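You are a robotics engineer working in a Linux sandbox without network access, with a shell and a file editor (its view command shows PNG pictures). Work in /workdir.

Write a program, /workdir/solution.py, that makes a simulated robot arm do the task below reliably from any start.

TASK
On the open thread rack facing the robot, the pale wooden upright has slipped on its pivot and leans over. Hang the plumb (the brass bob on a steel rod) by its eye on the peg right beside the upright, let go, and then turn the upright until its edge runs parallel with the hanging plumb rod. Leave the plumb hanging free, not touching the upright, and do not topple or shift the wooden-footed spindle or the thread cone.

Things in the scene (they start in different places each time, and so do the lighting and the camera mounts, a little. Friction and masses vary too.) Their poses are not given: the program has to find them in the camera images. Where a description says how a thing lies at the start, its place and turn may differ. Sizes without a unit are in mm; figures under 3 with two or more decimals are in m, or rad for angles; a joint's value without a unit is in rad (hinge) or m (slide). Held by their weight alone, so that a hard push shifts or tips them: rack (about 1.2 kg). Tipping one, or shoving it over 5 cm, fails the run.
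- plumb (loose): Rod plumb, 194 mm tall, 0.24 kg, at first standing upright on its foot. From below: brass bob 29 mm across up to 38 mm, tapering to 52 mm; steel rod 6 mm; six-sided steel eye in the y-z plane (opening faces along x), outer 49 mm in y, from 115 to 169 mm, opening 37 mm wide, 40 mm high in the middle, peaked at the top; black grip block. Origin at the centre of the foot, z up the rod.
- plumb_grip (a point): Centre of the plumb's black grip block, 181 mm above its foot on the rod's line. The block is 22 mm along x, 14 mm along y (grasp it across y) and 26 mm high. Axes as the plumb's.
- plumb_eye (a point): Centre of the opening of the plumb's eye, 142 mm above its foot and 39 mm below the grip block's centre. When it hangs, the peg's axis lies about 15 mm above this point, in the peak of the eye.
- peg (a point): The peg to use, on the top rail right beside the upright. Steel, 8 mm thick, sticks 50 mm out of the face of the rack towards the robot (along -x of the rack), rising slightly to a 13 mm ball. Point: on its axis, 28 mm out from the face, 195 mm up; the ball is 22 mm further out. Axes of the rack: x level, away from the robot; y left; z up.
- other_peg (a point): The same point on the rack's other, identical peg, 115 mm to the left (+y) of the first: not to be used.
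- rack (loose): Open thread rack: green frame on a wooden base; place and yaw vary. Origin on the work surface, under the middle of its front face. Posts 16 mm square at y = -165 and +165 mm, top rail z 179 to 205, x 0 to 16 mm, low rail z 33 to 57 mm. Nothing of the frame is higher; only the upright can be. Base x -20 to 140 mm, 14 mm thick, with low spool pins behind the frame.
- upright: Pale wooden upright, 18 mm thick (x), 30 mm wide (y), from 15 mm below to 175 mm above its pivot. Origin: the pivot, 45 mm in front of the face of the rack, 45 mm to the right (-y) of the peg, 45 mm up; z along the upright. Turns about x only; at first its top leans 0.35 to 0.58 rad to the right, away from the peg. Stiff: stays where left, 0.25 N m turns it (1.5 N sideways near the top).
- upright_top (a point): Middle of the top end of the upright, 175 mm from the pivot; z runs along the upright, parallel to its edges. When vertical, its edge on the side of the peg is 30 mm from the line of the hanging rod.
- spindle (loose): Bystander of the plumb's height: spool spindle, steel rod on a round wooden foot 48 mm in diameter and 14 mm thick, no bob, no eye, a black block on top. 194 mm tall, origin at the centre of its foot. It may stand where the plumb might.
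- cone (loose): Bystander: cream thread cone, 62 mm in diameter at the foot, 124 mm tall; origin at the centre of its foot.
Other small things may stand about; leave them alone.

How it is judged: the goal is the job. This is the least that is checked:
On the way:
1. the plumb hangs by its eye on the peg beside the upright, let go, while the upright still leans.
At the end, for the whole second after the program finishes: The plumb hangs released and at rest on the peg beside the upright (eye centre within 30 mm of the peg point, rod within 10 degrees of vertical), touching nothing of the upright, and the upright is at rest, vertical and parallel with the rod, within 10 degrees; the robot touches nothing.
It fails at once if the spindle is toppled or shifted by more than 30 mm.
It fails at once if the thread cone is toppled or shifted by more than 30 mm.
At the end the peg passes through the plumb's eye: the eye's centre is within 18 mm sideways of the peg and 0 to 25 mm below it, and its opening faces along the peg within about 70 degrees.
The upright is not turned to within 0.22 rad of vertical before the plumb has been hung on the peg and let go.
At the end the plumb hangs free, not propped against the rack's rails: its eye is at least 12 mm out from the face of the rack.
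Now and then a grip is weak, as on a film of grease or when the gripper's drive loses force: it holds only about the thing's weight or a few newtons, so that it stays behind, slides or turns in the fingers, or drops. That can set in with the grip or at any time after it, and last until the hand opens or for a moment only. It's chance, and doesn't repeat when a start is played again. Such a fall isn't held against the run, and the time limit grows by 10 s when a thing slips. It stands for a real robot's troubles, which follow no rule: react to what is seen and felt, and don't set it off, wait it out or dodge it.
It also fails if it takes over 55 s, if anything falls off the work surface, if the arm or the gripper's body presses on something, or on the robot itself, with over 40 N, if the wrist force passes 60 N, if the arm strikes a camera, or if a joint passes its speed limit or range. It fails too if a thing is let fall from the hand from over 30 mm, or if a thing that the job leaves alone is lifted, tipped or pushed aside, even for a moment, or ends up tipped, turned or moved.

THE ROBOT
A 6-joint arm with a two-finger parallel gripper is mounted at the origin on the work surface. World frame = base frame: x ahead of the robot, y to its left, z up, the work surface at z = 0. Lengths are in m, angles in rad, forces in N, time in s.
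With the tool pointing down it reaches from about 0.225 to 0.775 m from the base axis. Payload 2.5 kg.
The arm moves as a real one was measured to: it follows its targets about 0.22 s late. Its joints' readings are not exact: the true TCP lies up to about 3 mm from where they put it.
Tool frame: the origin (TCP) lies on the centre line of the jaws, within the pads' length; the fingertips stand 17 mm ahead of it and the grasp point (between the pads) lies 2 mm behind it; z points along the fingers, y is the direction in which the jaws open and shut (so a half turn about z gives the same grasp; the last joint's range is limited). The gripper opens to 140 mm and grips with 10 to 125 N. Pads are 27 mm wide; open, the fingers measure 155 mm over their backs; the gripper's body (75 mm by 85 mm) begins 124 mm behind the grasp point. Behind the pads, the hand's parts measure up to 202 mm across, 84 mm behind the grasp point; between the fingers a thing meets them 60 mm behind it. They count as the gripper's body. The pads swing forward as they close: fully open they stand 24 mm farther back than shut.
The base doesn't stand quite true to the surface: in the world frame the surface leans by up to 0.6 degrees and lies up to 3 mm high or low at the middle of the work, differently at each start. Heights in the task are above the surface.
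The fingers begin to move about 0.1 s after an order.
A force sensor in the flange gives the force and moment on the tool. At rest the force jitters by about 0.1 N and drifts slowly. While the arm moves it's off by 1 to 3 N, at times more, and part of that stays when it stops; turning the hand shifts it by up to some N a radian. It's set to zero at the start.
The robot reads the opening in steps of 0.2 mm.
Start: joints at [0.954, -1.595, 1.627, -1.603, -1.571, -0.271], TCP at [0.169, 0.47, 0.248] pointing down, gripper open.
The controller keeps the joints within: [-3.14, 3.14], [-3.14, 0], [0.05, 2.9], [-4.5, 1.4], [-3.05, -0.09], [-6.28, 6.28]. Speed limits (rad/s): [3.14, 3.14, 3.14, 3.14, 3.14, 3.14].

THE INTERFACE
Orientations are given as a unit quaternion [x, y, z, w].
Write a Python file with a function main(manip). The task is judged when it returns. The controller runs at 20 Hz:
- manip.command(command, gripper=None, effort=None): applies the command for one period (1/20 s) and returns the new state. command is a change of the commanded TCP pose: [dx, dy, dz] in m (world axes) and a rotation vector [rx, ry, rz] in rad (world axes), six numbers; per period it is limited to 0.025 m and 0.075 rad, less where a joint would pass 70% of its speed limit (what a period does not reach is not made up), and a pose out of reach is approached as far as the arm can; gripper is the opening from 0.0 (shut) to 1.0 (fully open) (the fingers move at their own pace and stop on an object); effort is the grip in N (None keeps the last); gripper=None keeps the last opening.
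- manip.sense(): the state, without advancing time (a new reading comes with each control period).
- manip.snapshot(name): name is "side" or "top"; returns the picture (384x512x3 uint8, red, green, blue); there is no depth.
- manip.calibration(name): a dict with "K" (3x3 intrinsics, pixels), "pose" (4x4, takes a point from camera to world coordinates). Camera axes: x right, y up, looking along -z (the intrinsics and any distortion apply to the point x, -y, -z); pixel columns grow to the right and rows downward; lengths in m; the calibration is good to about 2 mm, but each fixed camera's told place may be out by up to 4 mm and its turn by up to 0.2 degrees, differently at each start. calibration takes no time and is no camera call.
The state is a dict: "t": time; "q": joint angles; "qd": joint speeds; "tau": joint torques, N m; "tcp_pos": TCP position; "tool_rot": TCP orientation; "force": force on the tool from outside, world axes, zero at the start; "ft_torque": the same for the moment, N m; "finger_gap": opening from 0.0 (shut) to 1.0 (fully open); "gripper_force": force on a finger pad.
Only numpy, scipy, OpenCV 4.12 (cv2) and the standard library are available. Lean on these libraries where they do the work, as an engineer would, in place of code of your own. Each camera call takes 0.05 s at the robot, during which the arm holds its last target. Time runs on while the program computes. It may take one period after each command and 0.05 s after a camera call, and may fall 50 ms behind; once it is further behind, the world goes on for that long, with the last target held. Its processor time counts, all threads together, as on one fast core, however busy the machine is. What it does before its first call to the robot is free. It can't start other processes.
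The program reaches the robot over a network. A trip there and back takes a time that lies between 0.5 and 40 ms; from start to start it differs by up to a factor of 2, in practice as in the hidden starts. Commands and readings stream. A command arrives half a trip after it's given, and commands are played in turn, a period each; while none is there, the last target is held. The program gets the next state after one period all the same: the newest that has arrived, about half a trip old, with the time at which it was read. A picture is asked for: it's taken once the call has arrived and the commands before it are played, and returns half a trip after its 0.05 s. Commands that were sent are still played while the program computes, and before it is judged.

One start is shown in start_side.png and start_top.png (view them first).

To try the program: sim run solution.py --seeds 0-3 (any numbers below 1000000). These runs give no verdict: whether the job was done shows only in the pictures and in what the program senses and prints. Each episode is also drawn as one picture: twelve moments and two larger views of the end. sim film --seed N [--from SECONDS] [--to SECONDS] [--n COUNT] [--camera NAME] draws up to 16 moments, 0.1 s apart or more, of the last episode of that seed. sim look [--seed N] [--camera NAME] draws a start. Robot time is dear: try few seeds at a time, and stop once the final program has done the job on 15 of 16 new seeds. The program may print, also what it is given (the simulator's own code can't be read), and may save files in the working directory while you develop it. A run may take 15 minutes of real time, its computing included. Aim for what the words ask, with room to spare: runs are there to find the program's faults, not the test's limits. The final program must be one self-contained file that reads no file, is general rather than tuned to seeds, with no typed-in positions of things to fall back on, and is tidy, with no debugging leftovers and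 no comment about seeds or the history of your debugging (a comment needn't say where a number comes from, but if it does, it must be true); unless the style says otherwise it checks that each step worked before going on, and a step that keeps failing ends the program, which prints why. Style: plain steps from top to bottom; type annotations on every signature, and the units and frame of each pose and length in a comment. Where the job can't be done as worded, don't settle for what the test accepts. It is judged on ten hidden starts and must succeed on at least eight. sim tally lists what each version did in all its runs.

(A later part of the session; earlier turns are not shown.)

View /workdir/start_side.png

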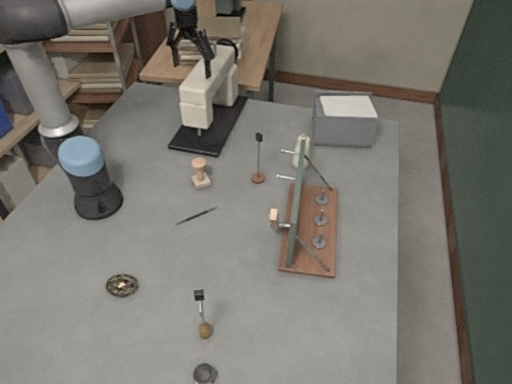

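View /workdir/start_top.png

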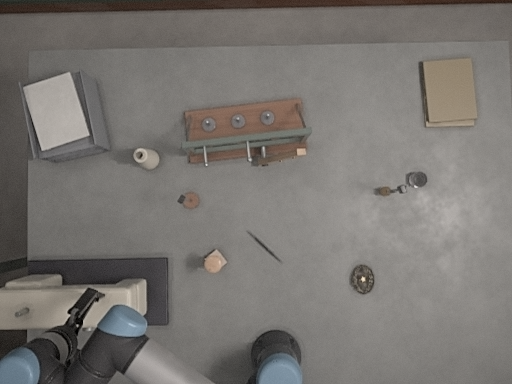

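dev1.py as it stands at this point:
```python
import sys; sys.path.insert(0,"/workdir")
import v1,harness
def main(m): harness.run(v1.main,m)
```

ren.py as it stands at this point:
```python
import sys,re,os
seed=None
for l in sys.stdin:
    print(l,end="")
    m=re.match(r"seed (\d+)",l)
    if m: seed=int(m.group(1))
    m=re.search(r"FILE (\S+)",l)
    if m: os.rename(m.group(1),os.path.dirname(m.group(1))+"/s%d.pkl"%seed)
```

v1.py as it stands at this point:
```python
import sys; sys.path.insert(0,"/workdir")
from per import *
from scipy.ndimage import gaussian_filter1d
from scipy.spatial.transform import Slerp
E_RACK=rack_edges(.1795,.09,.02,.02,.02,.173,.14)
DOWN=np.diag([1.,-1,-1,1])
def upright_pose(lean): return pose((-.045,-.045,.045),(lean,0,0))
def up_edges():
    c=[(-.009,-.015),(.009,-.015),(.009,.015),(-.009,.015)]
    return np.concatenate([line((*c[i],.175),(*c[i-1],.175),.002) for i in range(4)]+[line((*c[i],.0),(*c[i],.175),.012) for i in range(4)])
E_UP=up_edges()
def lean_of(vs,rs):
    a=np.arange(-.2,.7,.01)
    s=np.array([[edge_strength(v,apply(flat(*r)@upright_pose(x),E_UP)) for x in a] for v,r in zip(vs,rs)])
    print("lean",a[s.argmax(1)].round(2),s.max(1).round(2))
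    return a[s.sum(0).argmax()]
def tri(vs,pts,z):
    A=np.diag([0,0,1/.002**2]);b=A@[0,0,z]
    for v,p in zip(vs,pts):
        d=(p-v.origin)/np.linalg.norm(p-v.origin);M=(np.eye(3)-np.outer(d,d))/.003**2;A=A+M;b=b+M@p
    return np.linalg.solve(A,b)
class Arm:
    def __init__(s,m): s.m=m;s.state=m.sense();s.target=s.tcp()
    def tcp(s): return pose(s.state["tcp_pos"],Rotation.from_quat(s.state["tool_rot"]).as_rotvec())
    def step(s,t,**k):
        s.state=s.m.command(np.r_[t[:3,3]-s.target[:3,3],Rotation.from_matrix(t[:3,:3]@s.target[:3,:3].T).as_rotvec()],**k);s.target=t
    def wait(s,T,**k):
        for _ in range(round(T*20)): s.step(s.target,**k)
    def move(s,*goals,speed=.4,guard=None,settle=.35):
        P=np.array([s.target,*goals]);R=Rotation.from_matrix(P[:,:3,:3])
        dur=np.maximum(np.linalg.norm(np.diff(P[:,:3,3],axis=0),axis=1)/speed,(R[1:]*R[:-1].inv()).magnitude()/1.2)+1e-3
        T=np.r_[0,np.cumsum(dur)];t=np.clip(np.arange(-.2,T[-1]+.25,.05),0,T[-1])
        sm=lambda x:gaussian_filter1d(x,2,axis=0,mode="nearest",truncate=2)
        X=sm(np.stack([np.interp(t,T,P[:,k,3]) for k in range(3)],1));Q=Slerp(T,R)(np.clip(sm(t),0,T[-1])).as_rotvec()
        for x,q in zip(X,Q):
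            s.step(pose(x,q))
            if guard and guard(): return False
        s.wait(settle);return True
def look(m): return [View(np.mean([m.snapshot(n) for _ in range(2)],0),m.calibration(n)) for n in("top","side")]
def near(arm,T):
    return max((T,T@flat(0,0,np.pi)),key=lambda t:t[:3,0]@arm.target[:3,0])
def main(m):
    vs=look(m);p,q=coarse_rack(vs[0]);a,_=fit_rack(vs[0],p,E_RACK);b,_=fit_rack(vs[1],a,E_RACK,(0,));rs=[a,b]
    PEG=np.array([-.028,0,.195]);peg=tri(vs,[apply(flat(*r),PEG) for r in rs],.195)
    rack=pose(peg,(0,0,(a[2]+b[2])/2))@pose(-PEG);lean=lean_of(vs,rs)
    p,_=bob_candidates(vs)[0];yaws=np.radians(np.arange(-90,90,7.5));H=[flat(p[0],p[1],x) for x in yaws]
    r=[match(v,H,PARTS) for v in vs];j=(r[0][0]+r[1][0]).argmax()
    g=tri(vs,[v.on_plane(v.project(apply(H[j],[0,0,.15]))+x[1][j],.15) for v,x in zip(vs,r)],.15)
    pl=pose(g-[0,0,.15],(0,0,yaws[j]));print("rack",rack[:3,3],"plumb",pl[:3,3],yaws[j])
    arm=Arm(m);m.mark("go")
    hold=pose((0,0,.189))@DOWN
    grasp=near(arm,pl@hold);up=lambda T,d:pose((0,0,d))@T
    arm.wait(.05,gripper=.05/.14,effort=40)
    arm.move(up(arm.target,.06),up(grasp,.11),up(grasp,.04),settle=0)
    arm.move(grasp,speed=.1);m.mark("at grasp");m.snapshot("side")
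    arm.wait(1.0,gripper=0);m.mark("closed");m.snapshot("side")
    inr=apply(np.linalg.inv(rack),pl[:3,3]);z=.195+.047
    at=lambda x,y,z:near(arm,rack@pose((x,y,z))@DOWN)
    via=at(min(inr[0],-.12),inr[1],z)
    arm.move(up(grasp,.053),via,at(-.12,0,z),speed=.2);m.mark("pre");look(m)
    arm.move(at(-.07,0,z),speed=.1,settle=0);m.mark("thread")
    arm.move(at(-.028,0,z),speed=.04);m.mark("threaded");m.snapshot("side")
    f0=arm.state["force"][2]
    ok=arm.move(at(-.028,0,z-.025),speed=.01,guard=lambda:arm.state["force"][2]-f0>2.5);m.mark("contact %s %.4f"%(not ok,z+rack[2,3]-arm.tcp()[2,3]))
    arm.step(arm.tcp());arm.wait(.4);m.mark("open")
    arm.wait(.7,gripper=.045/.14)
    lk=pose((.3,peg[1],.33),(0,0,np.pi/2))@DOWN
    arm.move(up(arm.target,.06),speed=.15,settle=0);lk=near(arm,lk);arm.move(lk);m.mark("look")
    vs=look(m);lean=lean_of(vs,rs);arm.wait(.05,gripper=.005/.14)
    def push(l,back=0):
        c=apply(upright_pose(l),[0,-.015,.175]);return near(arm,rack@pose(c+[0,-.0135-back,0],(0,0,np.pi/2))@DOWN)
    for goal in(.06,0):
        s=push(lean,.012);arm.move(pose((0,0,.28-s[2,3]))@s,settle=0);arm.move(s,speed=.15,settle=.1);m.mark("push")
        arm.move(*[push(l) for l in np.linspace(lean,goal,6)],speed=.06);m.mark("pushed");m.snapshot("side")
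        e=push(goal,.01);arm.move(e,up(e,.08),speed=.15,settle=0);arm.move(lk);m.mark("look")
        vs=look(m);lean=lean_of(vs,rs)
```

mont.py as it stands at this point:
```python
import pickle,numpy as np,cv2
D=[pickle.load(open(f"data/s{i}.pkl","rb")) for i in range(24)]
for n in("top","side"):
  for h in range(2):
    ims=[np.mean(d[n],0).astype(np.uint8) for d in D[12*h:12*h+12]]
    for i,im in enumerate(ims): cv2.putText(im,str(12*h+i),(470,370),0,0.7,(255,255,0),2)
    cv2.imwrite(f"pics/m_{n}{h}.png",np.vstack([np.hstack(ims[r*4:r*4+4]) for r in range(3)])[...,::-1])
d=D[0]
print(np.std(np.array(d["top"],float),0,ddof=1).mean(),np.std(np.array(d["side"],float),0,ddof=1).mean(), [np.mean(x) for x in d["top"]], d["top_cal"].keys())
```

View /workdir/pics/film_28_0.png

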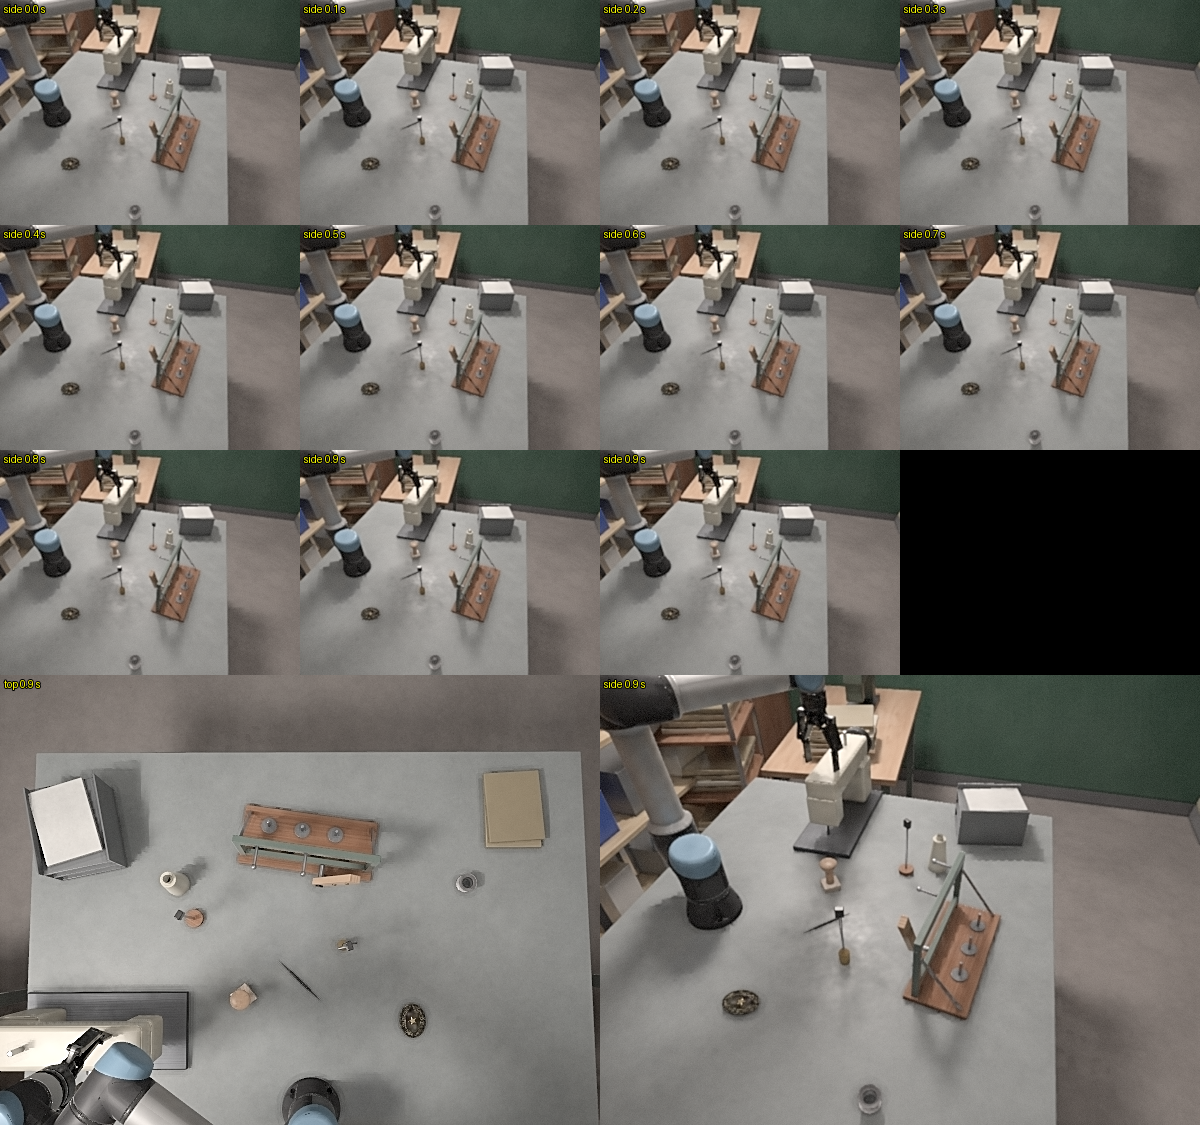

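```bash
cd /workdir; python3 - <<'E'
s=open("v1.py").read()
s=s.replace('''    arm.wait(.05,gripper=.05/.14,effort=40)
    arm.move(up(arm.target,.06),up(grasp,.11),up(grasp,.04),settle=0)
''','''    arm.move(up(arm.target,.09),settle=.1)
    arm.wait(.05,gripper=.05/.14,effort=40)
    arm.move(up(grasp,.15),up(grasp,.04),settle=0)
''')
open("v1.py","w").write(s)
E
time sim run dev1.py --seeds 0-1 | python3 ren.py
```

```text
seed 0: ran (33.96 s, 0.47 s of it while the program computed)
  peaks (forces smoothed over 0.04 s; joint_speed as a share of its limit): {'wrist_N': 9.4, 'joint_speed': 0.38}
  printed:
    lean [0.3  0.44] [5.48 5.49]
    rack [ 6.34255784e-01  1.44525392e-02 -2.27422992e-04] plumb [ 0.42036057 -0.08439671  0.00050782] 0.39269908169872414
    0.66 go [0.1695 0.4704 0.2482] [-0.1 -0.  -0. ] gap 140.0 gf 0
    5.01 at grasp [ 0.4204 -0.0844  0.1898] [ 6.  -4.2 -0.3] gap 50.1 gf 0
    6.08 closed [ 0.4204 -0.0844  0.1896] [ 6.2 -4.5  0.5] gap 13.3 gf 17
    8.45 pre [0.5151 0.0312 0.2418] [ 7.1 -9.1  0.4] gap 0.0 gf 0
    9.73 thread [0.5597 0.0253 0.2418] [ 7.7 -9.2 -0.4] gap 0.0 gf 0
    11.63 threaded [0.6064 0.0185 0.2418] [ 6.7 -8.9 -0.1] gap 0.0 gf 0
    14.25 contact True 0.0206 [0.6066 0.0185 0.2211] [ 6.8 -8.9  3.3] gap 0.0 gf 1
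    14.70 open [0.6066 0.0185 0.2212] [ 6.8 -9.2  2.2] gap -0.0 gf 1
    18.30 look [0.301  0.0184 0.3299] [  0.5 -18.9  -0.2] gap 44.9 gf 0
    lean [0.3  0.44] [5.36 5.37]
    21.02 push [ 0.5669 -0.136   0.2004] [ -2.  -18.2   0. ] gap 5.0 gf 0
    23.18 pushed [ 0.5777 -0.0626  0.2187] [ -1.8 -21.1   1.5] gap 5.0 gf 1
    25.90 look [0.3014 0.018  0.33  ] [ -0.4 -18.3  -0.3] gap 5.0 gf 0
    lean [0.06 0.05] [4.41 5.31]
    28.38 push [ 0.5759 -0.074   0.2223] [ -1.1 -18.4   0.2] gap 5.0 gf 0
    29.57 pushed [ 0.5792 -0.0523  0.22  ] [ -2.  -20.6   1.2] gap 5.0 gf 1
    32.29 look [0.3013 0.0181 0.33  ] [ -0.2 -18.3  -0.2] gap 5.0 gf 0
    lean [ 0.   -0.02] [4.93 5.36]
    FILE /workdir/logs/tmp_6621113043598852389.pkl
seed 1: ran (35.25 s, 0.58 s of it while the program computed)
  peaks (forces smoothed over 0.04 s; joint_speed as a share of its limit): {'wrist_N': 6.83, 'joint_speed': 0.42}
  printed:
    lean [0.35 0.4 ] [5.67 6.26]
    rack [ 0.64870461  0.07580355 -0.00182755] plumb [ 0.55659256 -0.22025491 -0.00121629] 0.39269908169872414
    0.84 go [0.1695 0.4704 0.2482] [ 0.2 -0.   0.2] gap 140.0 gf 0
    5.69 at grasp [ 0.5566 -0.2202  0.188 ] [-5.2 -1.1  0.4] gap 50.1 gf 0
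    6.76 closed [ 0.5566 -0.2203  0.1878] [-5.  -0.9  0.4] gap 13.2 gf 18
    9.53 pre [0.5298 0.0592 0.2402] [-6.4 -0.8 -0.1] gap 0.0 gf 0
    10.79 thread [0.5741 0.0659 0.2402] [-6.2 -0.2  0.4] gap 0.0 gf 0
    12.69 threaded [0.6208 0.0721 0.2402] [-7.  0.  1.] gap 0.0 gf 0
    15.31 contact True 0.0205 [0.621  0.0721 0.2196] [-7.  -0.2  3.6] gap -0.0 gf 1
    15.76 open [0.6211 0.0721 0.2197] [-6.3 -0.3  1.5] gap -0.0 gf 1
    19.41 look [0.3007 0.0721 0.33  ] [ 2.5  1.6 -0.3] gap 44.9 gf 0
    lean [0.31 0.4 ] [5.42 5.89]
    22.23 push [ 0.6242 -0.0813  0.2035] [2.7 2.2 0. ] gap 5.0 gf 0
    24.27 pushed [ 0.6154 -0.0138  0.2172] [3.2 0.7 1.5] gap 5.0 gf 1
    27.09 look [0.3014 0.0717 0.33  ] [ 2.   1.9 -0. ] gap 5.0 gf 0
    lean [0.05 0.05] [4.9  5.73]
    29.66 push [ 0.6165 -0.0235  0.2213] [ 2.6  2.6 -0.2] gap 5.0 gf 0
    30.86 pushed [ 0.6139 -0.0034  0.2184] [2.9 1.  1.7] gap 5.0 gf 1
    33.67 look [0.3013 0.0718 0.33  ] [2. 2. 0.] gap 5.0 gf 0
    lean [-0.01 -0.02] [5.87 5.86]
    FILE /workdir/logs/tmp_3690986526889122400.pkl
seed 0 drawn, picture: /workdir/pics/film_30_0.png
seed 1 drawn, picture: /workdir/pics/film_30_1.png
2 run

real	2m10.670s
user	0m0.143s
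sys	0m0.047s
```

```bash
cd /workdir; cat > pl.py <<'E'
import pickle,sys,numpy as np
np.set_printoptions(suppress=True,linewidth=200)
d=pickle.load(open(f"logs/s{sys.argv[1]}.pkl","rb"));a,b=map(float,sys.argv[2:4]);k=int(sys.argv[4]) if len(sys.argv)>4 else 1
for s in [s for s in d["log"] if a<=s["t"]<=b][::k]:
    print("%.2f"%s["t"],(s["tcp_pos"]*1000).round(1),s["force"].round(1),s["ft_torque"].round(2),"gap %.1f gf %.1f"%(s["finger_gap"]*140,s["gripper_force"]))
E
python3 pl.py 0 4.9 7.6; python3 pl.py 1 5.7 8.5 2; sim film --seed 0 --from 5 --to 8.5 --n 12
```

View /workdir/pics/film_30_0.png

View /workdir/pics/film_30_1.png

```text
4.91 [420.3 -84.4 190.1] [ 6.3 -4.3 -0.3] [-0.14 -0.2  -0.06] gap 50.1 gf 0.0
4.96 [420.4 -84.4 189.9] [ 5.9 -4.  -0.2] [-0.15 -0.2  -0.05] gap 50.1 gf 0.0
5.01 [420.4 -84.4 189.8] [ 6.  -4.2 -0.3] [-0.15 -0.2  -0.04] gap 50.1 gf 0.0
5.13 [420.4 -84.4 189.6] [ 5.7 -4.4 -0.1] [-0.15 -0.21 -0.05] gap 50.1 gf 0.0
5.18 [420.4 -84.4 189.6] [ 6.  -4.1 -0.2] [-0.15 -0.2  -0.05] gap 50.1 gf 0.0
5.23 [420.4 -84.4 189.5] [ 5.9 -4.4  0.1] [-0.14 -0.2  -0.05] gap 44.0 gf 0.0
5.28 [420.4 -84.4 189.5] [ 6.  -4.3 -0.2] [-0.15 -0.2  -0.05] gap 31.8 gf 0.0
5.33 [420.4 -84.4 189.5] [ 5.8 -4.4  0.1] [-0.15 -0.21 -0.05] gap 19.4 gf 0.0
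5.38 [420.5 -84.5 189.7] [ 5.7 -3.5  0.8] [-0.14 -0.21 -0.05] gap 12.2 gf 41.2
5.43 [420.5 -84.5 189.7] [ 6.2 -4.4  1.7] [-0.27 -0.32 -0.05] gap 12.2 gf 41.2
5.48 [420.5 -84.5 189.7] [ 6.2 -4.5  1.8] [-0.26 -0.31 -0.06] gap 12.2 gf 41.2
5.53 [420.5 -84.5 189.7] [ 6.1 -4.6  1.6] [-0.26 -0.32 -0.05] gap 12.2 gf 41.2
5.58 [420.5 -84.5 189.7] [ 6.1 -4.7  1.9] [-0.29 -0.28 -0.05] gap 12.2 gf 41.2
5.63 [420.5 -84.5 189.7] [ 5.7 -4.4 -1.1] [-0.24 -0.25 -0.05] gap 12.9 gf 25.9
5.68 [420.4 -84.4 189.6] [ 6.1 -4.5  0.7] [-0.23 -0.25 -0.06] gap 13.2 gf 17.8
5.73 [420.4 -84.4 189.6] [ 6.1 -4.6  0.9] [-0.24 -0.27 -0.05] gap 13.3 gf 16.9
5.78 [420.4 -84.4 189.6] [ 6.1 -4.7  0.6] [-0.25 -0.25 -0.04] gap 13.3 gf 16.7
5.83 [420.4 -84.4 189.6] [ 6.1 -4.5  0.5] [-0.23 -0.27 -0.05] gap 13.3 gf 16.7
5.88 [420.4 -84.4 189.6] [ 6.1 -4.6  0.6] [-0.24 -0.26 -0.04] gap 13.3 gf 16.7
5.93 [420.4 -84.5 189.6] [ 6.1 -4.3  0.4] [-0.25 -0.25 -0.05] gap 13.3 gf 16.7
5.98 [420.4 -84.4 189.6] [ 5.8 -4.6  0.6] [-0.24 -0.26 -0.06] gap 13.3 gf 16.7
6.03 [420.4 -84.4 189.6] [ 6.2 -4.6  0.6] [-0.24 -0.26 -0.05] gap 13.3 gf 16.7
6.08 [420.4 -84.4 189.6] [ 6.2 -4.5  0.5] [-0.24 -0.27 -0.06] gap 13.3 gf 16.7
6.20 [420.4 -84.4 189.6] [ 6.1 -4.5  0.6] [-0.25 -0.27 -0.06] gap 13.3 gf 16.7
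6.25 [420.4 -84.4 189.6] [ 6.  -4.5  0.6] [-0.24 -0.26 -0.05] gap 13.3 gf 16.7
6.30 [420.4 -84.4 189.6] [ 6.  -4.6  0.4] [-0.26 -0.26 -0.05] gap 13.3 gf 16.7
6.35 [420.4 -84.4 189.6] [ 6.1 -4.4 -0.7] [-0.22 -0.26 -0.05] gap 13.3 gf 16.6
6.40 [420.3 -84.4 189.8] [ 6.  -4.5 -1.5] [-0.15 -0.21 -0.05] gap 13.3 gf 16.5
6.45 [420.3 -84.3 190.4] [ 6.  -4.2 -1.7] [-0.18 -0.24 -0.05] gap 13.3 gf 16.2
6.50 [420.2 -84.3 191.8] [ 5.7 -4.4 -2. ] [-0.21 -0.23 -0.06] gap 13.3 gf 15.7
6.55 [420.2 -84.3 194.3] [ 5.5 -4.7 -2.4] [-0.2  -0.23 -0.05] gap 13.3 gf 14.8
6.60 [420.2 -84.3 198.1] [ 5.9 -4.8 -2.2] [-0.19 -0.23 -0.05] gap 13.3 gf 13.5
6.65 [420.3 -84.4 203.2] [ 6.6 -4.4 -2.3] [-0.17 -0.22 -0.06] gap 13.2 gf 12.1
6.70 [420.4 -84.4 209.1] [ 7.2 -4.1 -1.3] [-0.15 -0.23 -0.06] gap 13.2 gf 10.4
6.75 [420.5 -84.5 215.5] [ 5.6 -4.   1.4] [-0.13 -0.13 -0.05] gap 10.7 gf 3.5
6.80 [420.6 -84.6 221.7] [ 5.6 -4.3 -0.3] [-0.15 -0.21 -0.05] gap 0.5 gf 0.0
6.85 [420.7 -84.6 227.2] [ 7.1 -4.4  0.6] [-0.15 -0.22 -0.05] gap 0.0 gf 0.0
6.90 [420.7 -84.6 231.6] [ 5.9 -5.   1.9] [-0.17 -0.21 -0.06] gap 0.0 gf 0.0
6.95 [420.6 -84.5 235. ] [ 6.  -5.2  0.6] [-0.18 -0.21 -0.05] gap 0.0 gf 0.0
7.00 [420.6 -84.5 237.4] [ 6.6 -5.2 -0.2] [-0.2  -0.23 -0.07] gap 0.0 gf 0.0
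7.05 [420.6 -84.4 239. ] [ 6.7 -6.4  0.4] [-0.21 -0.22 -0.07] gap 0.0 gf 0.0
7.10 [420.7 -84.2 240. ] [ 6.9 -5.9  0.2] [-0.23 -0.22 -0.08] gap 0.0 gf 0.0
7.15 [421.  -83.8 240.7] [ 7.1 -7.1  0.4] [-0.29 -0.21 -0.09] gap 0.0 gf 0.0
7.20 [421.7 -82.9 241.2] [ 6.8 -7.3 -0.4] [-0.3  -0.2  -0.09] gap 0.0 gf 0.0
7.25 [423.2 -81.2 241.4] [ 6.6 -8.7 -1.3] [-0.37 -0.19 -0.09] gap 0.0 gf 0.0
7.30 [425.3 -78.5 241.6] [ 6.8 -9.6 -0.6] [-0.39 -0.18 -0.1 ] gap 0.0 gf 0.0
7.35 [428.4 -74.8 241.7] [ 7.4 -9.2  0.5] [-0.39 -0.19 -0.11] gap 0.0 gf 0.0
7.40 [432.4 -70.2 241.8] [ 6.8 -9.4  0.6] [-0.38 -0.2  -0.1 ] gap 0.0 gf 0.0
7.45 [437.  -64.7 241.9] [ 7.  -9.  -0.4] [-0.38 -0.21 -0.1 ] gap 0.0 gf 0.0
7.50 [442.2 -58.5 241.9] [ 7.1 -9.   0.3] [-0.33 -0.22 -0.11] gap 0.0 gf 0.0
7.55 [447.8 -51.8 241.9] [ 7.6 -8.8 -0.3] [-0.33 -0.23 -0.09] gap 0.0 gf 0.0
7.60 [453.6 -44.8 242. ] [ 7.5 -9.2 -0.6] [-0.33 -0.25 -0.1 ] gap 0.0 gf 0.0
5.81 [ 556.6 -220.3  187.9] [-5.3 -1.1  0.5] [-0.01  0.01 -0.01] gap 50.1 gf 0.0
5.91 [ 556.6 -220.3  187.8] [-5.2 -1.   0.3] [-0.02  0.02 -0.01] gap 44.0 gf 0.0
6.01 [ 556.6 -220.3  187.8] [-5.3 -1.1  0.4] [-0.04  0.03 -0.01] gap 19.4 gf 0.0
6.11 [ 556.6 -220.2  187.9] [-5.3 -0.2  2.3] [ 0.29  0.24 -0.  ] gap 12.1 gf 41.9
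6.21 [ 556.6 -220.2  187.9] [-5.2 -0.4  2.1] [ 0.27  0.24 -0.  ] gap 12.1 gf 41.8
6.31 [ 556.6 -220.3  187.9] [-4.6 -1.3 -1. ] [-0.18 -0.07 -0.  ] gap 12.7 gf 30.3
6.41 [ 556.6 -220.3  187.8] [-5.1 -1.2  0.3] [-0.15 -0.06 -0.01] gap 13.2 gf 18.2
6.51 [ 556.6 -220.3  187.8] [-4.7 -1.1  0.4] [-0.15 -0.07 -0.  ] gap 13.2 gf 18.0
6.61 [ 556.6 -220.3  187.8] [-4.9 -1.   0.3] [-0.15 -0.07 -0.01] gap 13.2 gf 18.0
6.71 [ 556.6 -220.3  187.8] [-5.  -1.   0.3] [-0.15 -0.06  0.  ] gap 13.2 gf 18.0
6.88 [ 556.6 -220.3  187.8] [-5.  -0.9  0.3] [-0.15 -0.06 -0.01] gap 13.2 gf 18.0
6.97 [ 556.6 -220.3  187.8] [-5.1 -1.1  0.1] [-0.15 -0.07 -0.  ] gap 13.2 gf 18.0
7.08 [ 556.5 -220.2  188. ] [-5.1 -1.  -1.2] [-0.07 -0.01 -0.  ] gap 13.2 gf 17.8
7.17 [ 556.5 -220.2  190. ] [-5.2 -0.9 -2.2] [-0.12 -0.03 -0.01] gap 13.2 gf 17.0
7.28 [ 556.5 -220.2  196.3] [-4.5 -1.7 -2.5] [-0.1  -0.03 -0.01] gap 13.2 gf 14.7
7.38 [ 556.6 -220.3  207.3] [-5.  -1.3 -1.2] [-0.04 -0.   -0.01] gap 13.2 gf 11.2
7.47 [ 556.9 -220.4  220. ] [-4.8 -1.   0.9] [-0.03  0.02 -0.  ] gap 0.3 gf 0.0
7.58 [ 556.8 -219.9  229.9] [-5.4 -1.3  0.5] [-0.05  0.02  0.  ] gap 0.0 gf 0.0
7.67 [ 556.5 -217.2  235.6] [-5.4 -2.2  0.2] [-0.1   0.02 -0.02] gap 0.0 gf 0.0
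7.78 [ 555.7 -209.9  238.1] [-5.9 -1.9  0.6] [-0.12  0.03 -0.02] gap 0.0 gf 0.0
7.88 [ 554.6 -197.4  239.3] [-6.  -1.1 -0.2] [-0.08  0.02 -0.03] gap 0.0 gf 0.0
7.97 [ 553.2 -181.   239.9] [-5.8 -0.6  0.6] [-0.05  0.02 -0.03] gap 0.0 gf 0.0
8.07 [ 551.5 -162.7  240.1] [-6.9  0.2  0.5] [-0.02  0.04 -0.02] gap 0.0 gf 0.0
8.18 [ 549.8 -143.4  240.2] [-6.3 -0.9  0.4] [-0.02  0.02 -0.03] gap 0.0 gf 0.0
8.28 [ 547.9 -123.8  240.2] [-6.9 -1.   0.3] [-0.01  0.03 -0.04] gap 0.0 gf 0.0
8.38 [ 546.1 -104.   240.3] [-6.4 -0.7  1.2] [-0.01  0.02 -0.03] gap 0.0 gf 0.0
8.47 [544.2 -84.1 240.2] [-5.8 -0.5 -0.6] [-0.01  0.02 -0.02] gap 0.0 gf 0.0
picture: /workdir/pics/part_0_0.png
```

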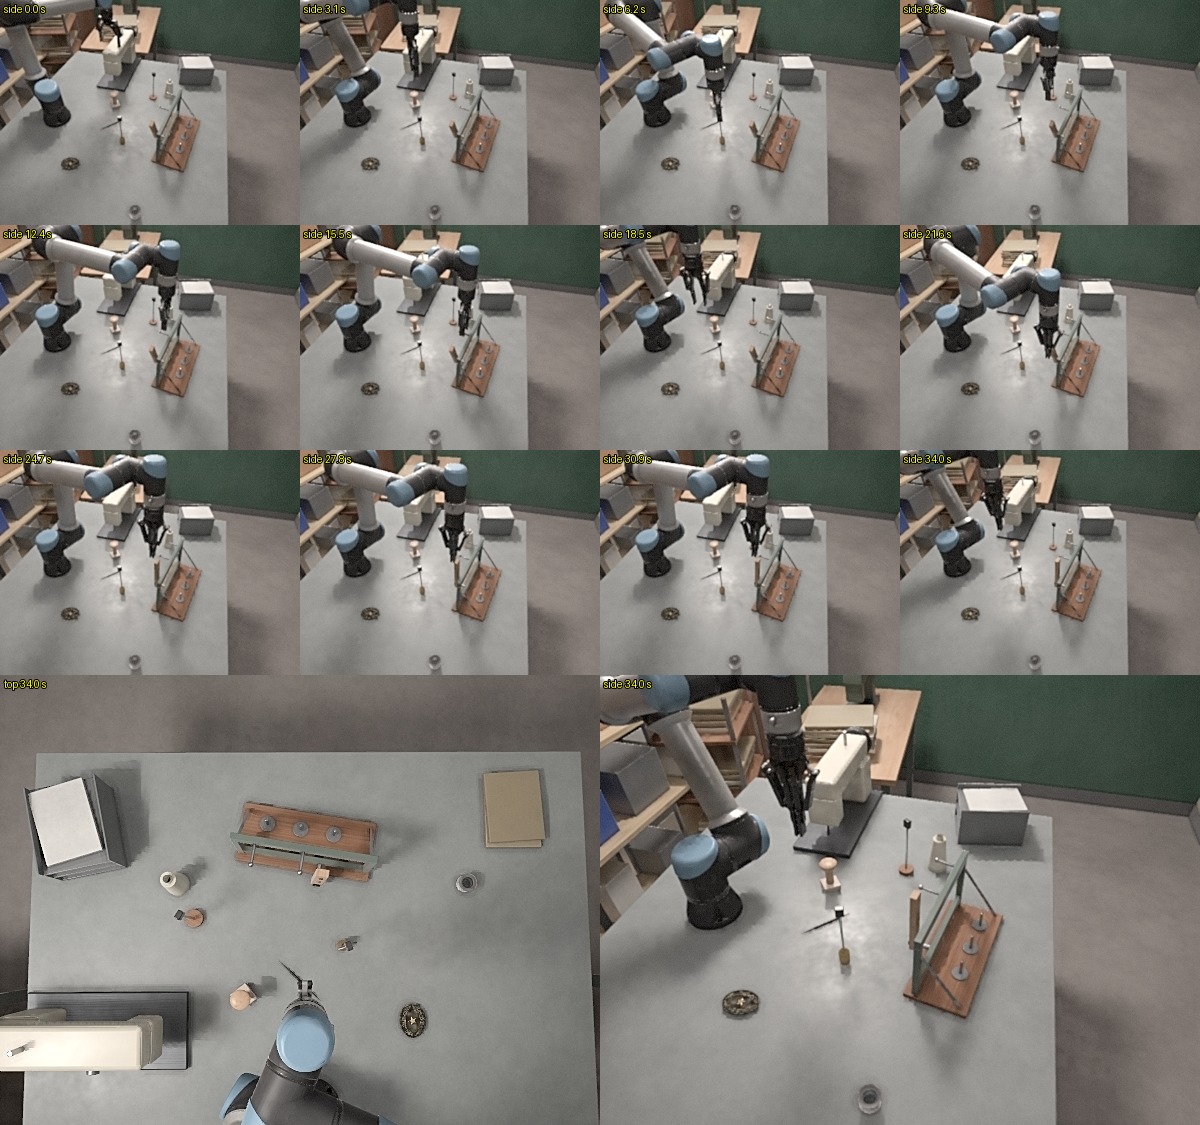

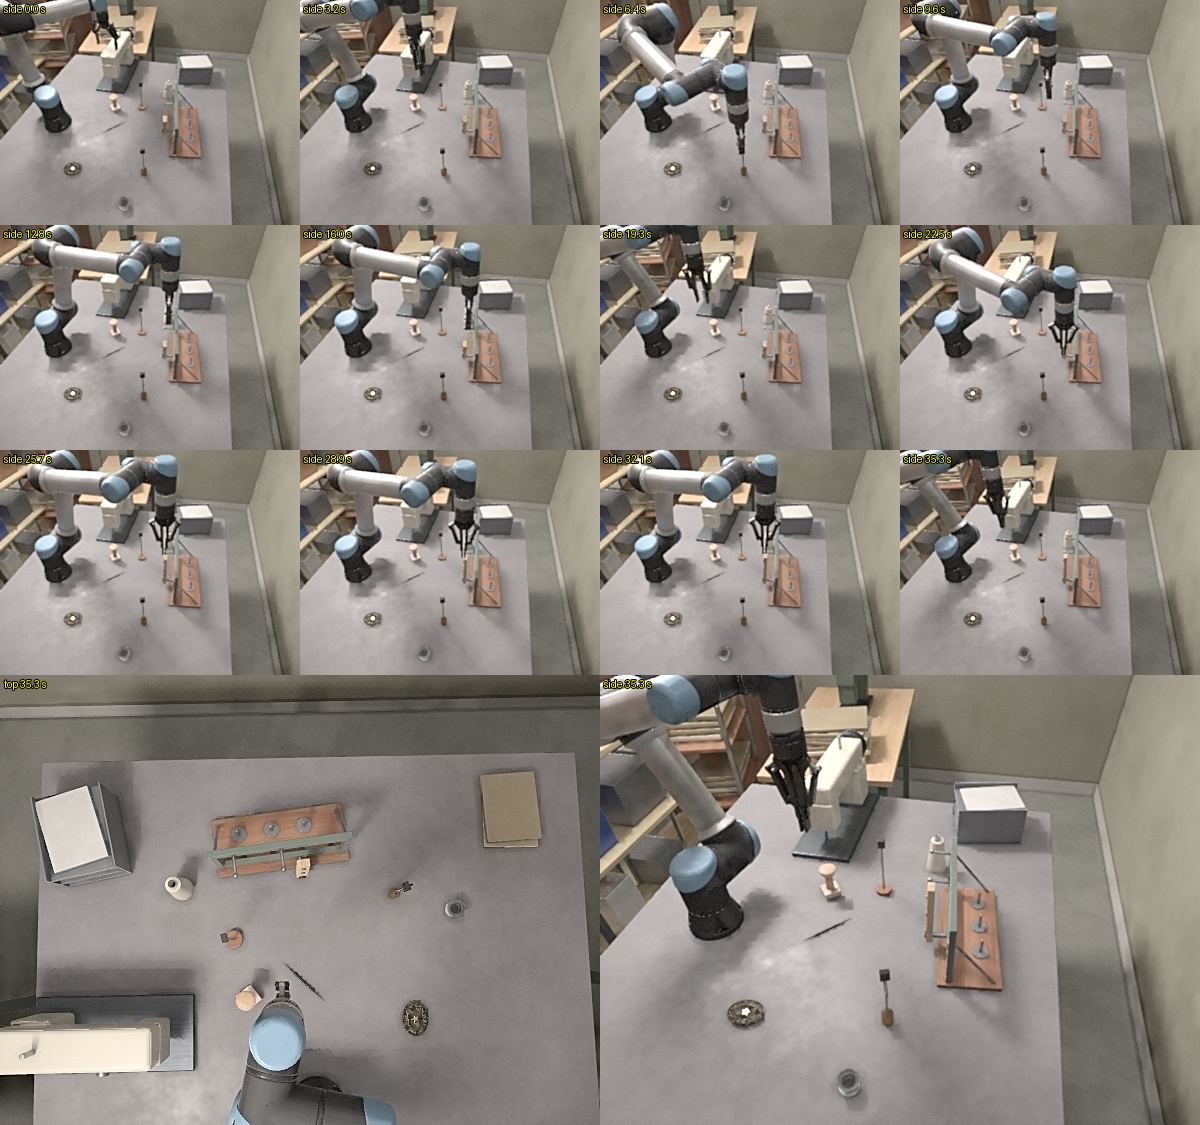

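```bash
cd /workdir; cat > t4.py <<'E'
from v1 import *
import pickle,time
np.set_printoptions(suppress=True,linewidth=200)
D=[pickle.load(open(f"data/s{i}.pkl","rb")) for i in range(24)]
V=[[View(np.mean(d[n][:2],0),d[n+"_cal"]) for n in("top","side")] for d in D]
R=pickle.load(open("R.pkl","rb"))
for i in(0,1):
    d=pickle.load(open(f"logs/s{i}.pkl","rb"))
    for k in(-4,-9):
        V.append([View(d["pics"][k+j][2],d["cal"][d["pics"][k+j][0]]) for j in(0,2)]);R.append([climb(lambda p:edge_strength(v,apply(flat(*p),E_RACK)),p,[.002,.002,.01])[0] for v,p in zip(V[-1],R[i])]);print(np.round((np.array(R[-1])-R[i])*1000,1).ravel())
a=np.arange(-.2,.7,.01)
def outline_score(v,T):
    c=v.project(apply(T,box((-.009,-.015,-.015),(.009,.015,.175))))
    top=v.project(apply(T,box((-.009,-.015,.175),(.009,.015,.175))))
    s=0
    for pts in(c,top):
        h=cv2.convexHull(pts.astype(np.float32))[:,0]
        for p,q in zip(h,np.roll(h,1,0)):
            L=np.linalg.norm(q-p)
            u=np.linspace(p,q,14)[1:-1];n=(q-p)[::-1]*[1,-1]/L
            d=(sample(v.image,u+n)-sample(v.image,u-n))
            s+=np.sqrt(np.linalg.norm(d.mean(0)))*min(L,8)
    return s
UP=[box((-.009,-.015,-.015),(.009,.015,.175)),box((-.009,-.015,.175),(.009,.015,.175))]
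def wood(v,T):
    y,rg,gb=cv2.split(v.image)
    w=np.clip(np.minimum(gb-.45*rg,rg*.6)/(y+20)/.15,0,1)-.5
    return w
for i,(vs,rs) in enumerate(zip(V,R)):
    s1=np.array([[edge_strength(v,apply(flat(*r)@upright_pose(x),E_UP)) for x in a] for v,r in zip(vs,rs)])
    s2=np.array([[outline_score(v,flat(*r)@upright_pose(x)) for x in a] for v,r in zip(vs,rs)])
    s3=np.array([match(v,[flat(*r)@upright_pose(x) for x in a],UP,0)[0] for v,r in zip(vs,rs)])
    s4=[]
    for v,r in zip(vs,rs):
        w=wood(v,0);row=[]
        for x in a:
            m=np.zeros(w.shape,np.uint8);cv2.fillConvexPoly(m,cv2.convexHull(np.rint(v.project(apply(flat(*r)@upright_pose(x),UP[0]))*16).astype(np.int32)),1,shift=4);row.append(w[m>0].sum())
        s4.append(row)
    s4=np.array(s4)
    print(i,*[np.r_[a[s.argmax(1)],a[s.sum(0).argmax()]].round(2) for s in(s1,s2,s3,s4)])
E
OPENBLAS_NUM_THREADS=1 python3 t4.py
```

```text
[  2.7   6.  -21.6   3.2   6.2 -22.4]
[  2.6   5.9 -21.    3.2   6.4 -22.8]
[  0.2   5.4 -14.7   1.6   5.4 -17.3]
[  0.1   5.2 -14.2   1.5   5.2 -18.2]
0 [0.3  0.44 0.44] [0.3  0.44 0.45] [0.39 0.44 0.44] [0.19 0.48 0.45]
1 [0.35 0.4  0.4 ] [0.41 0.4  0.4 ] [0.38 0.4  0.4 ] [0.29 0.43 0.36]
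2 [0.24 0.39 0.38] [0.24 0.39 0.38] [0.38 0.39 0.39] [0.37 0.42 0.39]
3 [0.42 0.41 0.42] [0.42 0.41 0.41] [0.4  0.41 0.41] [0.42 0.44 0.42]
4 [0.48 0.48 0.48] [0.48 0.48 0.48] [0.48 0.48 0.48] [0.39 0.5  0.48]
5 [0.35 0.37 0.36] [0.36 0.37 0.36] [0.33 0.36 0.35] [0.26 0.4  0.38]
6 [0.29 0.44 0.44] [-0.15  0.44  0.45] [0.45 0.44 0.44] [0.3  0.44 0.44]
7 [0.57 0.57 0.57] [0.57 0.57 0.57] [0.57 0.57 0.57] [0.52 0.56 0.56]
8 [0.49 0.49 0.49] [0.49 0.49 0.49] [0.49 0.49 0.49] [0.44 0.52 0.48]
9 [0.51 0.51 0.51] [0.51 0.53 0.51] [0.45 0.52 0.5 ] [0.36 0.55 0.46]
10 [0.39 0.55 0.55] [0.4  0.55 0.55] [0.49 0.55 0.54] [0.45 0.58 0.54]
11 [0.47 0.47 0.47] [0.47 0.47 0.47] [0.47 0.46 0.47] [0.3  0.49 0.46]
12 [0.39 0.38 0.39] [0.39 0.38 0.39] [0.39 0.38 0.39] [0.36 0.38 0.38]
13 [0.46 0.46 0.46] [0.47 0.46 0.47] [0.45 0.46 0.45] [0.42 0.48 0.48]
14 [0.41 0.41 0.41] [0.41 0.41 0.41] [0.41 0.41 0.41] [0.37 0.45 0.41]
15 [0.57 0.56 0.56] [0.57 0.56 0.56] [0.57 0.56 0.56] [0.51 0.57 0.57]
16 [0.23 0.4  0.4 ] [0.23 0.4  0.4 ] [0.4 0.4 0.4] [0.37 0.4  0.4 ]
17 [0.38 0.39 0.38] [0.38 0.39 0.39] [0.37 0.39 0.38] [0.33 0.45 0.38]
18 [0.49 0.49 0.49] [0.49 0.49 0.49] [0.48 0.49 0.49] [0.42 0.51 0.48]
19 [0.56 0.55 0.56] [0.56 0.56 0.56] [0.56 0.55 0.56] [0.48 0.57 0.55]
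20 [0.36 0.36 0.36] [0.36 0.36 0.36] [0.36 0.36 0.36] [0.33 0.37 0.35]
21 [0.42 0.41 0.41] [0.42 0.41 0.41] [0.41 0.41 0.41] [0.38 0.43 0.4 ]
22 [0.55 0.55 0.55] [0.56 0.55 0.55] [0.54 0.54 0.54] [0.47 0.58 0.55]
23 [0.51 0.52 0.51] [0.51 0.51 0.51] [0.51 0.51 0.51] [0.47 0.55 0.54]
24 [0.05 0.03 0.04] [0.04 0.03 0.04] [0.04 0.03 0.03] [0.02 0.06 0.06]
25 [0.1 0.1 0.1] [0.11 0.09 0.1 ] [0.09 0.09 0.09] [0.02 0.1  0.1 ]
26 [0.02 0.02 0.02] [0.03 0.02 0.02] [0.02 0.02 0.02] [0.03 0.09 0.04]
27 [0.08 0.08 0.08] [0.08 0.08 0.08] [0.08 0.08 0.08] [0.06 0.14 0.09]
```

```bash
cd /workdir; python3 pl.py 0 20.3 24 2; python3 pl.py 1 21.6 25 2; cat > t5.py <<'E'
from v1 import *
import pickle,sys
np.set_printoptions(suppress=True,linewidth=200)
R=pickle.load(open("R.pkl","rb"))
for i in(0,1):
    d=pickle.load(open(f"logs/s{i}.pkl","rb"));T=[]
    for n,s,p in d["pics"]:
        if n=="side":
            v=View(p,d["cal"][n]);r=climb(lambda p:edge_strength(v,apply(flat(*p),E_RACK)),R[i][1],[.002,.002,.01])[0];print("%.1f"%s["t"],((r-R[i][1])*1000).round(1))
E
python3 t5.py;  sim film --seed 0 --from 20.5 --to 24 --n 12
```

```text
20.32 [ 566.5 -135.8  273.5] [ -1.4 -18.5   0.7] [-0.64  0.05 -0.17] gap 5.0 gf 0.0
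20.43 [ 566.9 -136.   264.7] [ -1.3 -18.5   0.2] [-0.64  0.05 -0.16] gap 5.0 gf 0.0
20.52 [ 567.1 -136.1  252.7] [ -1.7 -19.4   0.6] [-0.65  0.04 -0.17] gap 5.0 gf 0.0
20.62 [ 567.2 -136.2  239.1] [ -1.4 -18.8  -0.6] [-0.64  0.05 -0.17] gap 5.0 gf 0.0
20.73 [ 567.2 -136.2  225.2] [ -2.  -18.4  -0.6] [-0.64  0.04 -0.16] gap 5.0 gf 0.0
20.82 [ 567.1 -136.1  213.3] [ -2.1 -19.   -0.1] [-0.65  0.05 -0.16] gap 5.0 gf 0.0
20.93 [ 566.9 -136.1  204.9] [ -2.4 -18.6  -1.4] [-0.63  0.08 -0.17] gap 5.0 gf 0.0
21.02 [ 566.9 -136.   200.4] [ -2.  -18.2   0. ] [-0.62  0.06 -0.17] gap 5.0 gf 0.0
21.12 [ 566.9 -136.   198.3] [ -1.9 -18.5   0.1] [-0.63  0.07 -0.16] gap 5.0 gf 0.0
21.23 [ 566.9 -136.   197.4] [ -1.5 -18.7   0.5] [-0.64  0.06 -0.17] gap 5.0 gf 0.0
21.32 [ 566.9 -135.7  197. ] [ -1.8 -18.6   0.2] [-0.64  0.07 -0.16] gap 5.0 gf 0.0
21.43 [ 567.1 -134.6  196.8] [ -1.4 -18.2   0.1] [-0.66  0.06 -0.17] gap 5.0 gf 0.0
21.52 [ 567.5 -131.9  196.9] [ -2.1 -18.3  -0.4] [-0.65  0.07 -0.16] gap 5.0 gf 0.0
21.62 [ 568.1 -127.9  197.4] [ -1.7 -19.1  -0.6] [-0.67  0.05 -0.17] gap 5.0 gf 0.0
21.73 [ 568.7 -123.4  198.7] [ -3.1 -21.2   1. ] [-1.4   0.51 -0.16] gap 5.0 gf 1.2
21.82 [ 569.4 -118.2  200.5] [ -2.2 -20.5  -0.5] [-1.18  0.38 -0.16] gap 5.0 gf 0.9
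21.93 [ 570.2 -113.   202.8] [ -2.8 -20.4   1. ] [-1.27  0.42 -0.16] gap 5.0 gf 1.0
22.02 [ 571.  -107.7  205.2] [ -3.  -20.6   0.3] [-1.26  0.42 -0.16] gap 5.0 gf 1.0
22.12 [ 571.8 -102.2  207.4] [ -2.8 -21.1   0.4] [-1.27  0.4  -0.17] gap 5.0 gf 1.1
22.23 [572.6 -96.7 209.6] [ -2.8 -20.6   0.5] [-1.27  0.4  -0.17] gap 5.0 gf 1.1
22.32 [573.5 -91.2 211.5] [ -2.5 -20.7   0.8] [-1.31  0.39 -0.17] gap 5.0 gf 1.1
22.43 [574.3 -85.5 213.3] [ -2.4 -20.6   1.6] [-1.3   0.38 -0.16] gap 5.0 gf 1.1
22.52 [575.2 -79.9 214.9] [ -2.5 -20.9   1.9] [-1.34  0.34 -0.17] gap 5.0 gf 1.2
22.62 [576.  -74.4 216.3] [ -2.6 -21.3   1.6] [-1.29  0.19 -0.18] gap 5.0 gf 1.1
22.73 [576.7 -69.5 217.4] [ -2.  -21.1   1.5] [-1.27  0.05 -0.18] gap 5.0 gf 1.0
22.82 [577.3 -66.1 218.1] [ -1.4 -19.5   1.4] [-1.22 -0.04 -0.19] gap 5.0 gf 1.0
22.93 [577.6 -64.1 218.5] [ -1.3 -20.4   1.9] [-1.24 -0.1  -0.19] gap 5.0 gf 0.9
23.02 [577.7 -63.2 218.6] [ -1.8 -20.9   1.6] [-1.23  0.   -0.19] gap 5.0 gf 0.9
23.12 [577.7 -62.7 218.7] [ -1.8 -21.2   1.9] [-1.25  0.   -0.2 ] gap 5.0 gf 0.9
23.30 [577.7 -62.5 218.8] [ -1.7 -20.9   1.6] [-1.24 -0.01 -0.19] gap 5.0 gf 0.9
23.40 [577.7 -62.5 218.8] [ -1.7 -21.    1.6] [-1.23 -0.02 -0.2 ] gap 5.0 gf 0.9
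23.50 [577.7 -62.7 218.8] [ -1.5 -20.    0.7] [-0.98 -0.05 -0.19] gap 5.0 gf 0.5
23.60 [577.4 -63.4 219.1] [ -1.4 -18.9  -0.6] [-0.64  0.05 -0.17] gap 5.0 gf 0.0
23.70 [577.1 -65.6 221.5] [ -2.5 -18.5  -0.4] [-0.63  0.07 -0.17] gap 5.0 gf 0.0
23.80 [576.7 -68.3 227.6] [ -1.4 -18.2  -1.3] [-0.65  0.06 -0.17] gap 5.0 gf 0.0
23.90 [576.5 -70.3 237.6] [ -1.6 -18.2  -1.2] [-0.64  0.06 -0.16] gap 5.0 gf 0.0
24.00 [576.5 -71.3 250.2] [ -2.2 -19.1  -0.7] [-0.66  0.06 -0.18] gap 5.0 gf 0.0
21.62 [624.1 -81.2 269.6] [1.4 1.8 0.4] [ 0.01 -0.01 -0.02] gap 5.0 gf 0.0
21.73 [624.3 -81.3 259. ] [2.2 1.9 1.6] [ 0.02 -0.01 -0.04] gap 5.0 gf 0.0
21.82 [624.4 -81.4 246. ] [2.  2.7 1.6] [ 0.02 -0.02 -0.02] gap 5.0 gf 0.0
21.93 [624.5 -81.4 232.2] [ 1.5  2.  -0.4] [ 0.01 -0.01 -0.01] gap 5.0 gf 0.0
22.02 [624.4 -81.3 219.2] [ 2.3  2.5 -0.3] [ 0.02 -0.02 -0.04] gap 5.0 gf 0.0
22.12 [624.3 -81.3 209.4] [ 2.2  2.5 -0.9] [ 0.01 -0.01 -0.03] gap 5.0 gf 0.0
22.23 [624.2 -81.3 203.5] [2.7 2.2 0. ] [ 0.01 -0.01 -0.03] gap 5.0 gf 0.0
22.32 [624.2 -81.3 200.7] [ 2.2  2.7 -0.1] [ 0.02 -0.02 -0.03] gap 5.0 gf 0.0
22.43 [624.1 -81.2 199.4] [2.1 2.6 0. ] [ 0.01 -0.02 -0.03] gap 5.0 gf 0.0
22.52 [624.1 -80.9 198.9] [1.9 2.2 0.7] [ 0.   -0.02 -0.03] gap 5.0 gf 0.0
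22.62 [624.  -79.8 198.7] [1.5 2.2 0.6] [-0.01 -0.02 -0.02] gap 5.0 gf 0.0
22.73 [623.6 -77.1 198.7] [2.6 2.  0.1] [-0.02 -0.01 -0.03] gap 5.0 gf 0.0
22.82 [623.1 -73.1 199.2] [ 2.9 -0.   0.7] [-0.69 -0.12 -0.04] gap 5.0 gf 1.2
22.93 [622.4 -68.6 200.5] [1.8 0.1 1.3] [-0.79  0.2  -0.03] gap 5.0 gf 1.2
23.02 [621.7 -63.3 202.1] [1.3 0.4 0.4] [-0.68  0.16 -0.02] gap 5.0 gf 1.0
23.12 [621.  -58.  204.2] [ 1.3 -0.6  0.5] [-0.79  0.18 -0.03] gap 5.0 gf 1.2
23.23 [620.4 -52.6 206.4] [ 2.5 -0.5  1.3] [-0.8   0.16 -0.04] gap 5.0 gf 1.2
23.32 [619.7 -47.1 208.5] [ 0.9 -0.4  1.6] [-0.8   0.14 -0.03] gap 5.0 gf 1.2
23.43 [619.  -41.5 210.4] [2.1 0.  2.3] [-0.81  0.1  -0.04] gap 5.0 gf 1.3
23.52 [618.2 -35.9 212.2] [ 2.2 -0.1  2. ] [-0.77 -0.01 -0.04] gap 5.0 gf 1.2
23.62 [617.5 -30.1 213.7] [ 2.4 -0.6  2.4] [-0.68 -0.11 -0.04] gap 5.0 gf 1.1
23.73 [616.8 -24.6 215. ] [1.9 0.1 1.7] [-0.62 -0.19 -0.04] gap 5.0 gf 1.1
23.82 [616.2 -19.9 216. ] [ 3.9 -0.1  2. ] [-0.55 -0.27 -0.06] gap 5.0 gf 1.0
23.93 [615.8 -16.7 216.6] [3.2 0.7 1.4] [-0.51 -0.34 -0.05] gap 5.0 gf 0.9
24.02 [615.6 -15.  217. ] [3.3 1.2 1.1] [-0.49 -0.39 -0.05] gap 5.0 gf 0.9
24.12 [615.4 -14.2 217.1] [3.3 0.4 1.3] [-0.48 -0.44 -0.05] gap 5.0 gf 0.9
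24.23 [615.4 -13.8 217.1] [3.2 0.9 1.3] [-0.48 -0.44 -0.05] gap 5.0 gf 0.9
24.39 [615.4 -13.7 217.2] [3.  0.8 1.2] [-0.48 -0.44 -0.05] gap 5.0 gf 0.8
24.49 [615.4 -13.6 217.2] [3.3 0.9 1.1] [-0.48 -0.45 -0.05] gap 5.0 gf 0.8
24.59 [615.3 -13.8 217.2] [2.8 1.4 0.1] [-0.24 -0.3  -0.04] gap 5.0 gf 0.5
24.69 [615.3 -14.6 217.5] [ 2.   3.1 -0.5] [ 0.05 -0.01 -0.02] gap 5.0 gf 0.0
24.79 [615.5 -16.8 219.9] [ 2.2  2.9 -0.9] [ 0.01 -0.01 -0.02] gap 5.0 gf 0.0
24.89 [615.9 -19.5 226. ] [ 2.4  2.6 -1.2] [-0.01 -0.01 -0.03] gap 5.0 gf 0.0
24.99 [616.3 -21.5 236. ] [ 2.9  2.4 -1.2] [-0.01 -0.02 -0.04] gap 5.0 gf 0.0
0.2 [0.  0.1 1.1]
0.3 [-0.1  0.1  2.4]
5.1 [-0.   0.   1.5]
6.2 [-0.   0.   1.4]
8.7 [-0.   0.   2.2]
8.7 [0.  0.2 1.6]
11.7 [0.  0.1 0.8]
18.5 [-0.1  0.1  1.9]
18.6 [-0.1  0.   1.6]
23.2 [  3.2   6.4 -23.1]
26.1 [  3.2   6.4 -22.8]
26.2 [  3.3   6.3 -23. ]
29.6 [  2.   -0.5 -24.2]
32.5 [  3.2   6.2 -22.4]
32.6 [  3.1   6.3 -23.4]
0.2 [-0.   0.2  0.2]
0.3 [ 0.   0.2 -0.3]
5.8 [ 0.   0.4 -1.4]
6.8 [ 0.1  0.3 -0.6]
9.7 [-0.   0.3 -0.3]
9.8 [-0.   0.4 -3.5]
12.8 [ 0.5  0.3 -3.7]
19.6 [ 0.   0.3 -0.2]
19.7 [ 0.1  0.3 -1.2]
24.3 [  0.6   4.9 -11.5]
27.3 [  1.5   5.2 -18.2]
27.4 [  1.6   5.2 -17.5]
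30.9 [  1.3   5.5 -20.4]
33.9 [  1.6   5.4 -17.3]
33.9 [  1.6   5.3 -17.8]
picture: /workdir/pics/part_1_0.png
```

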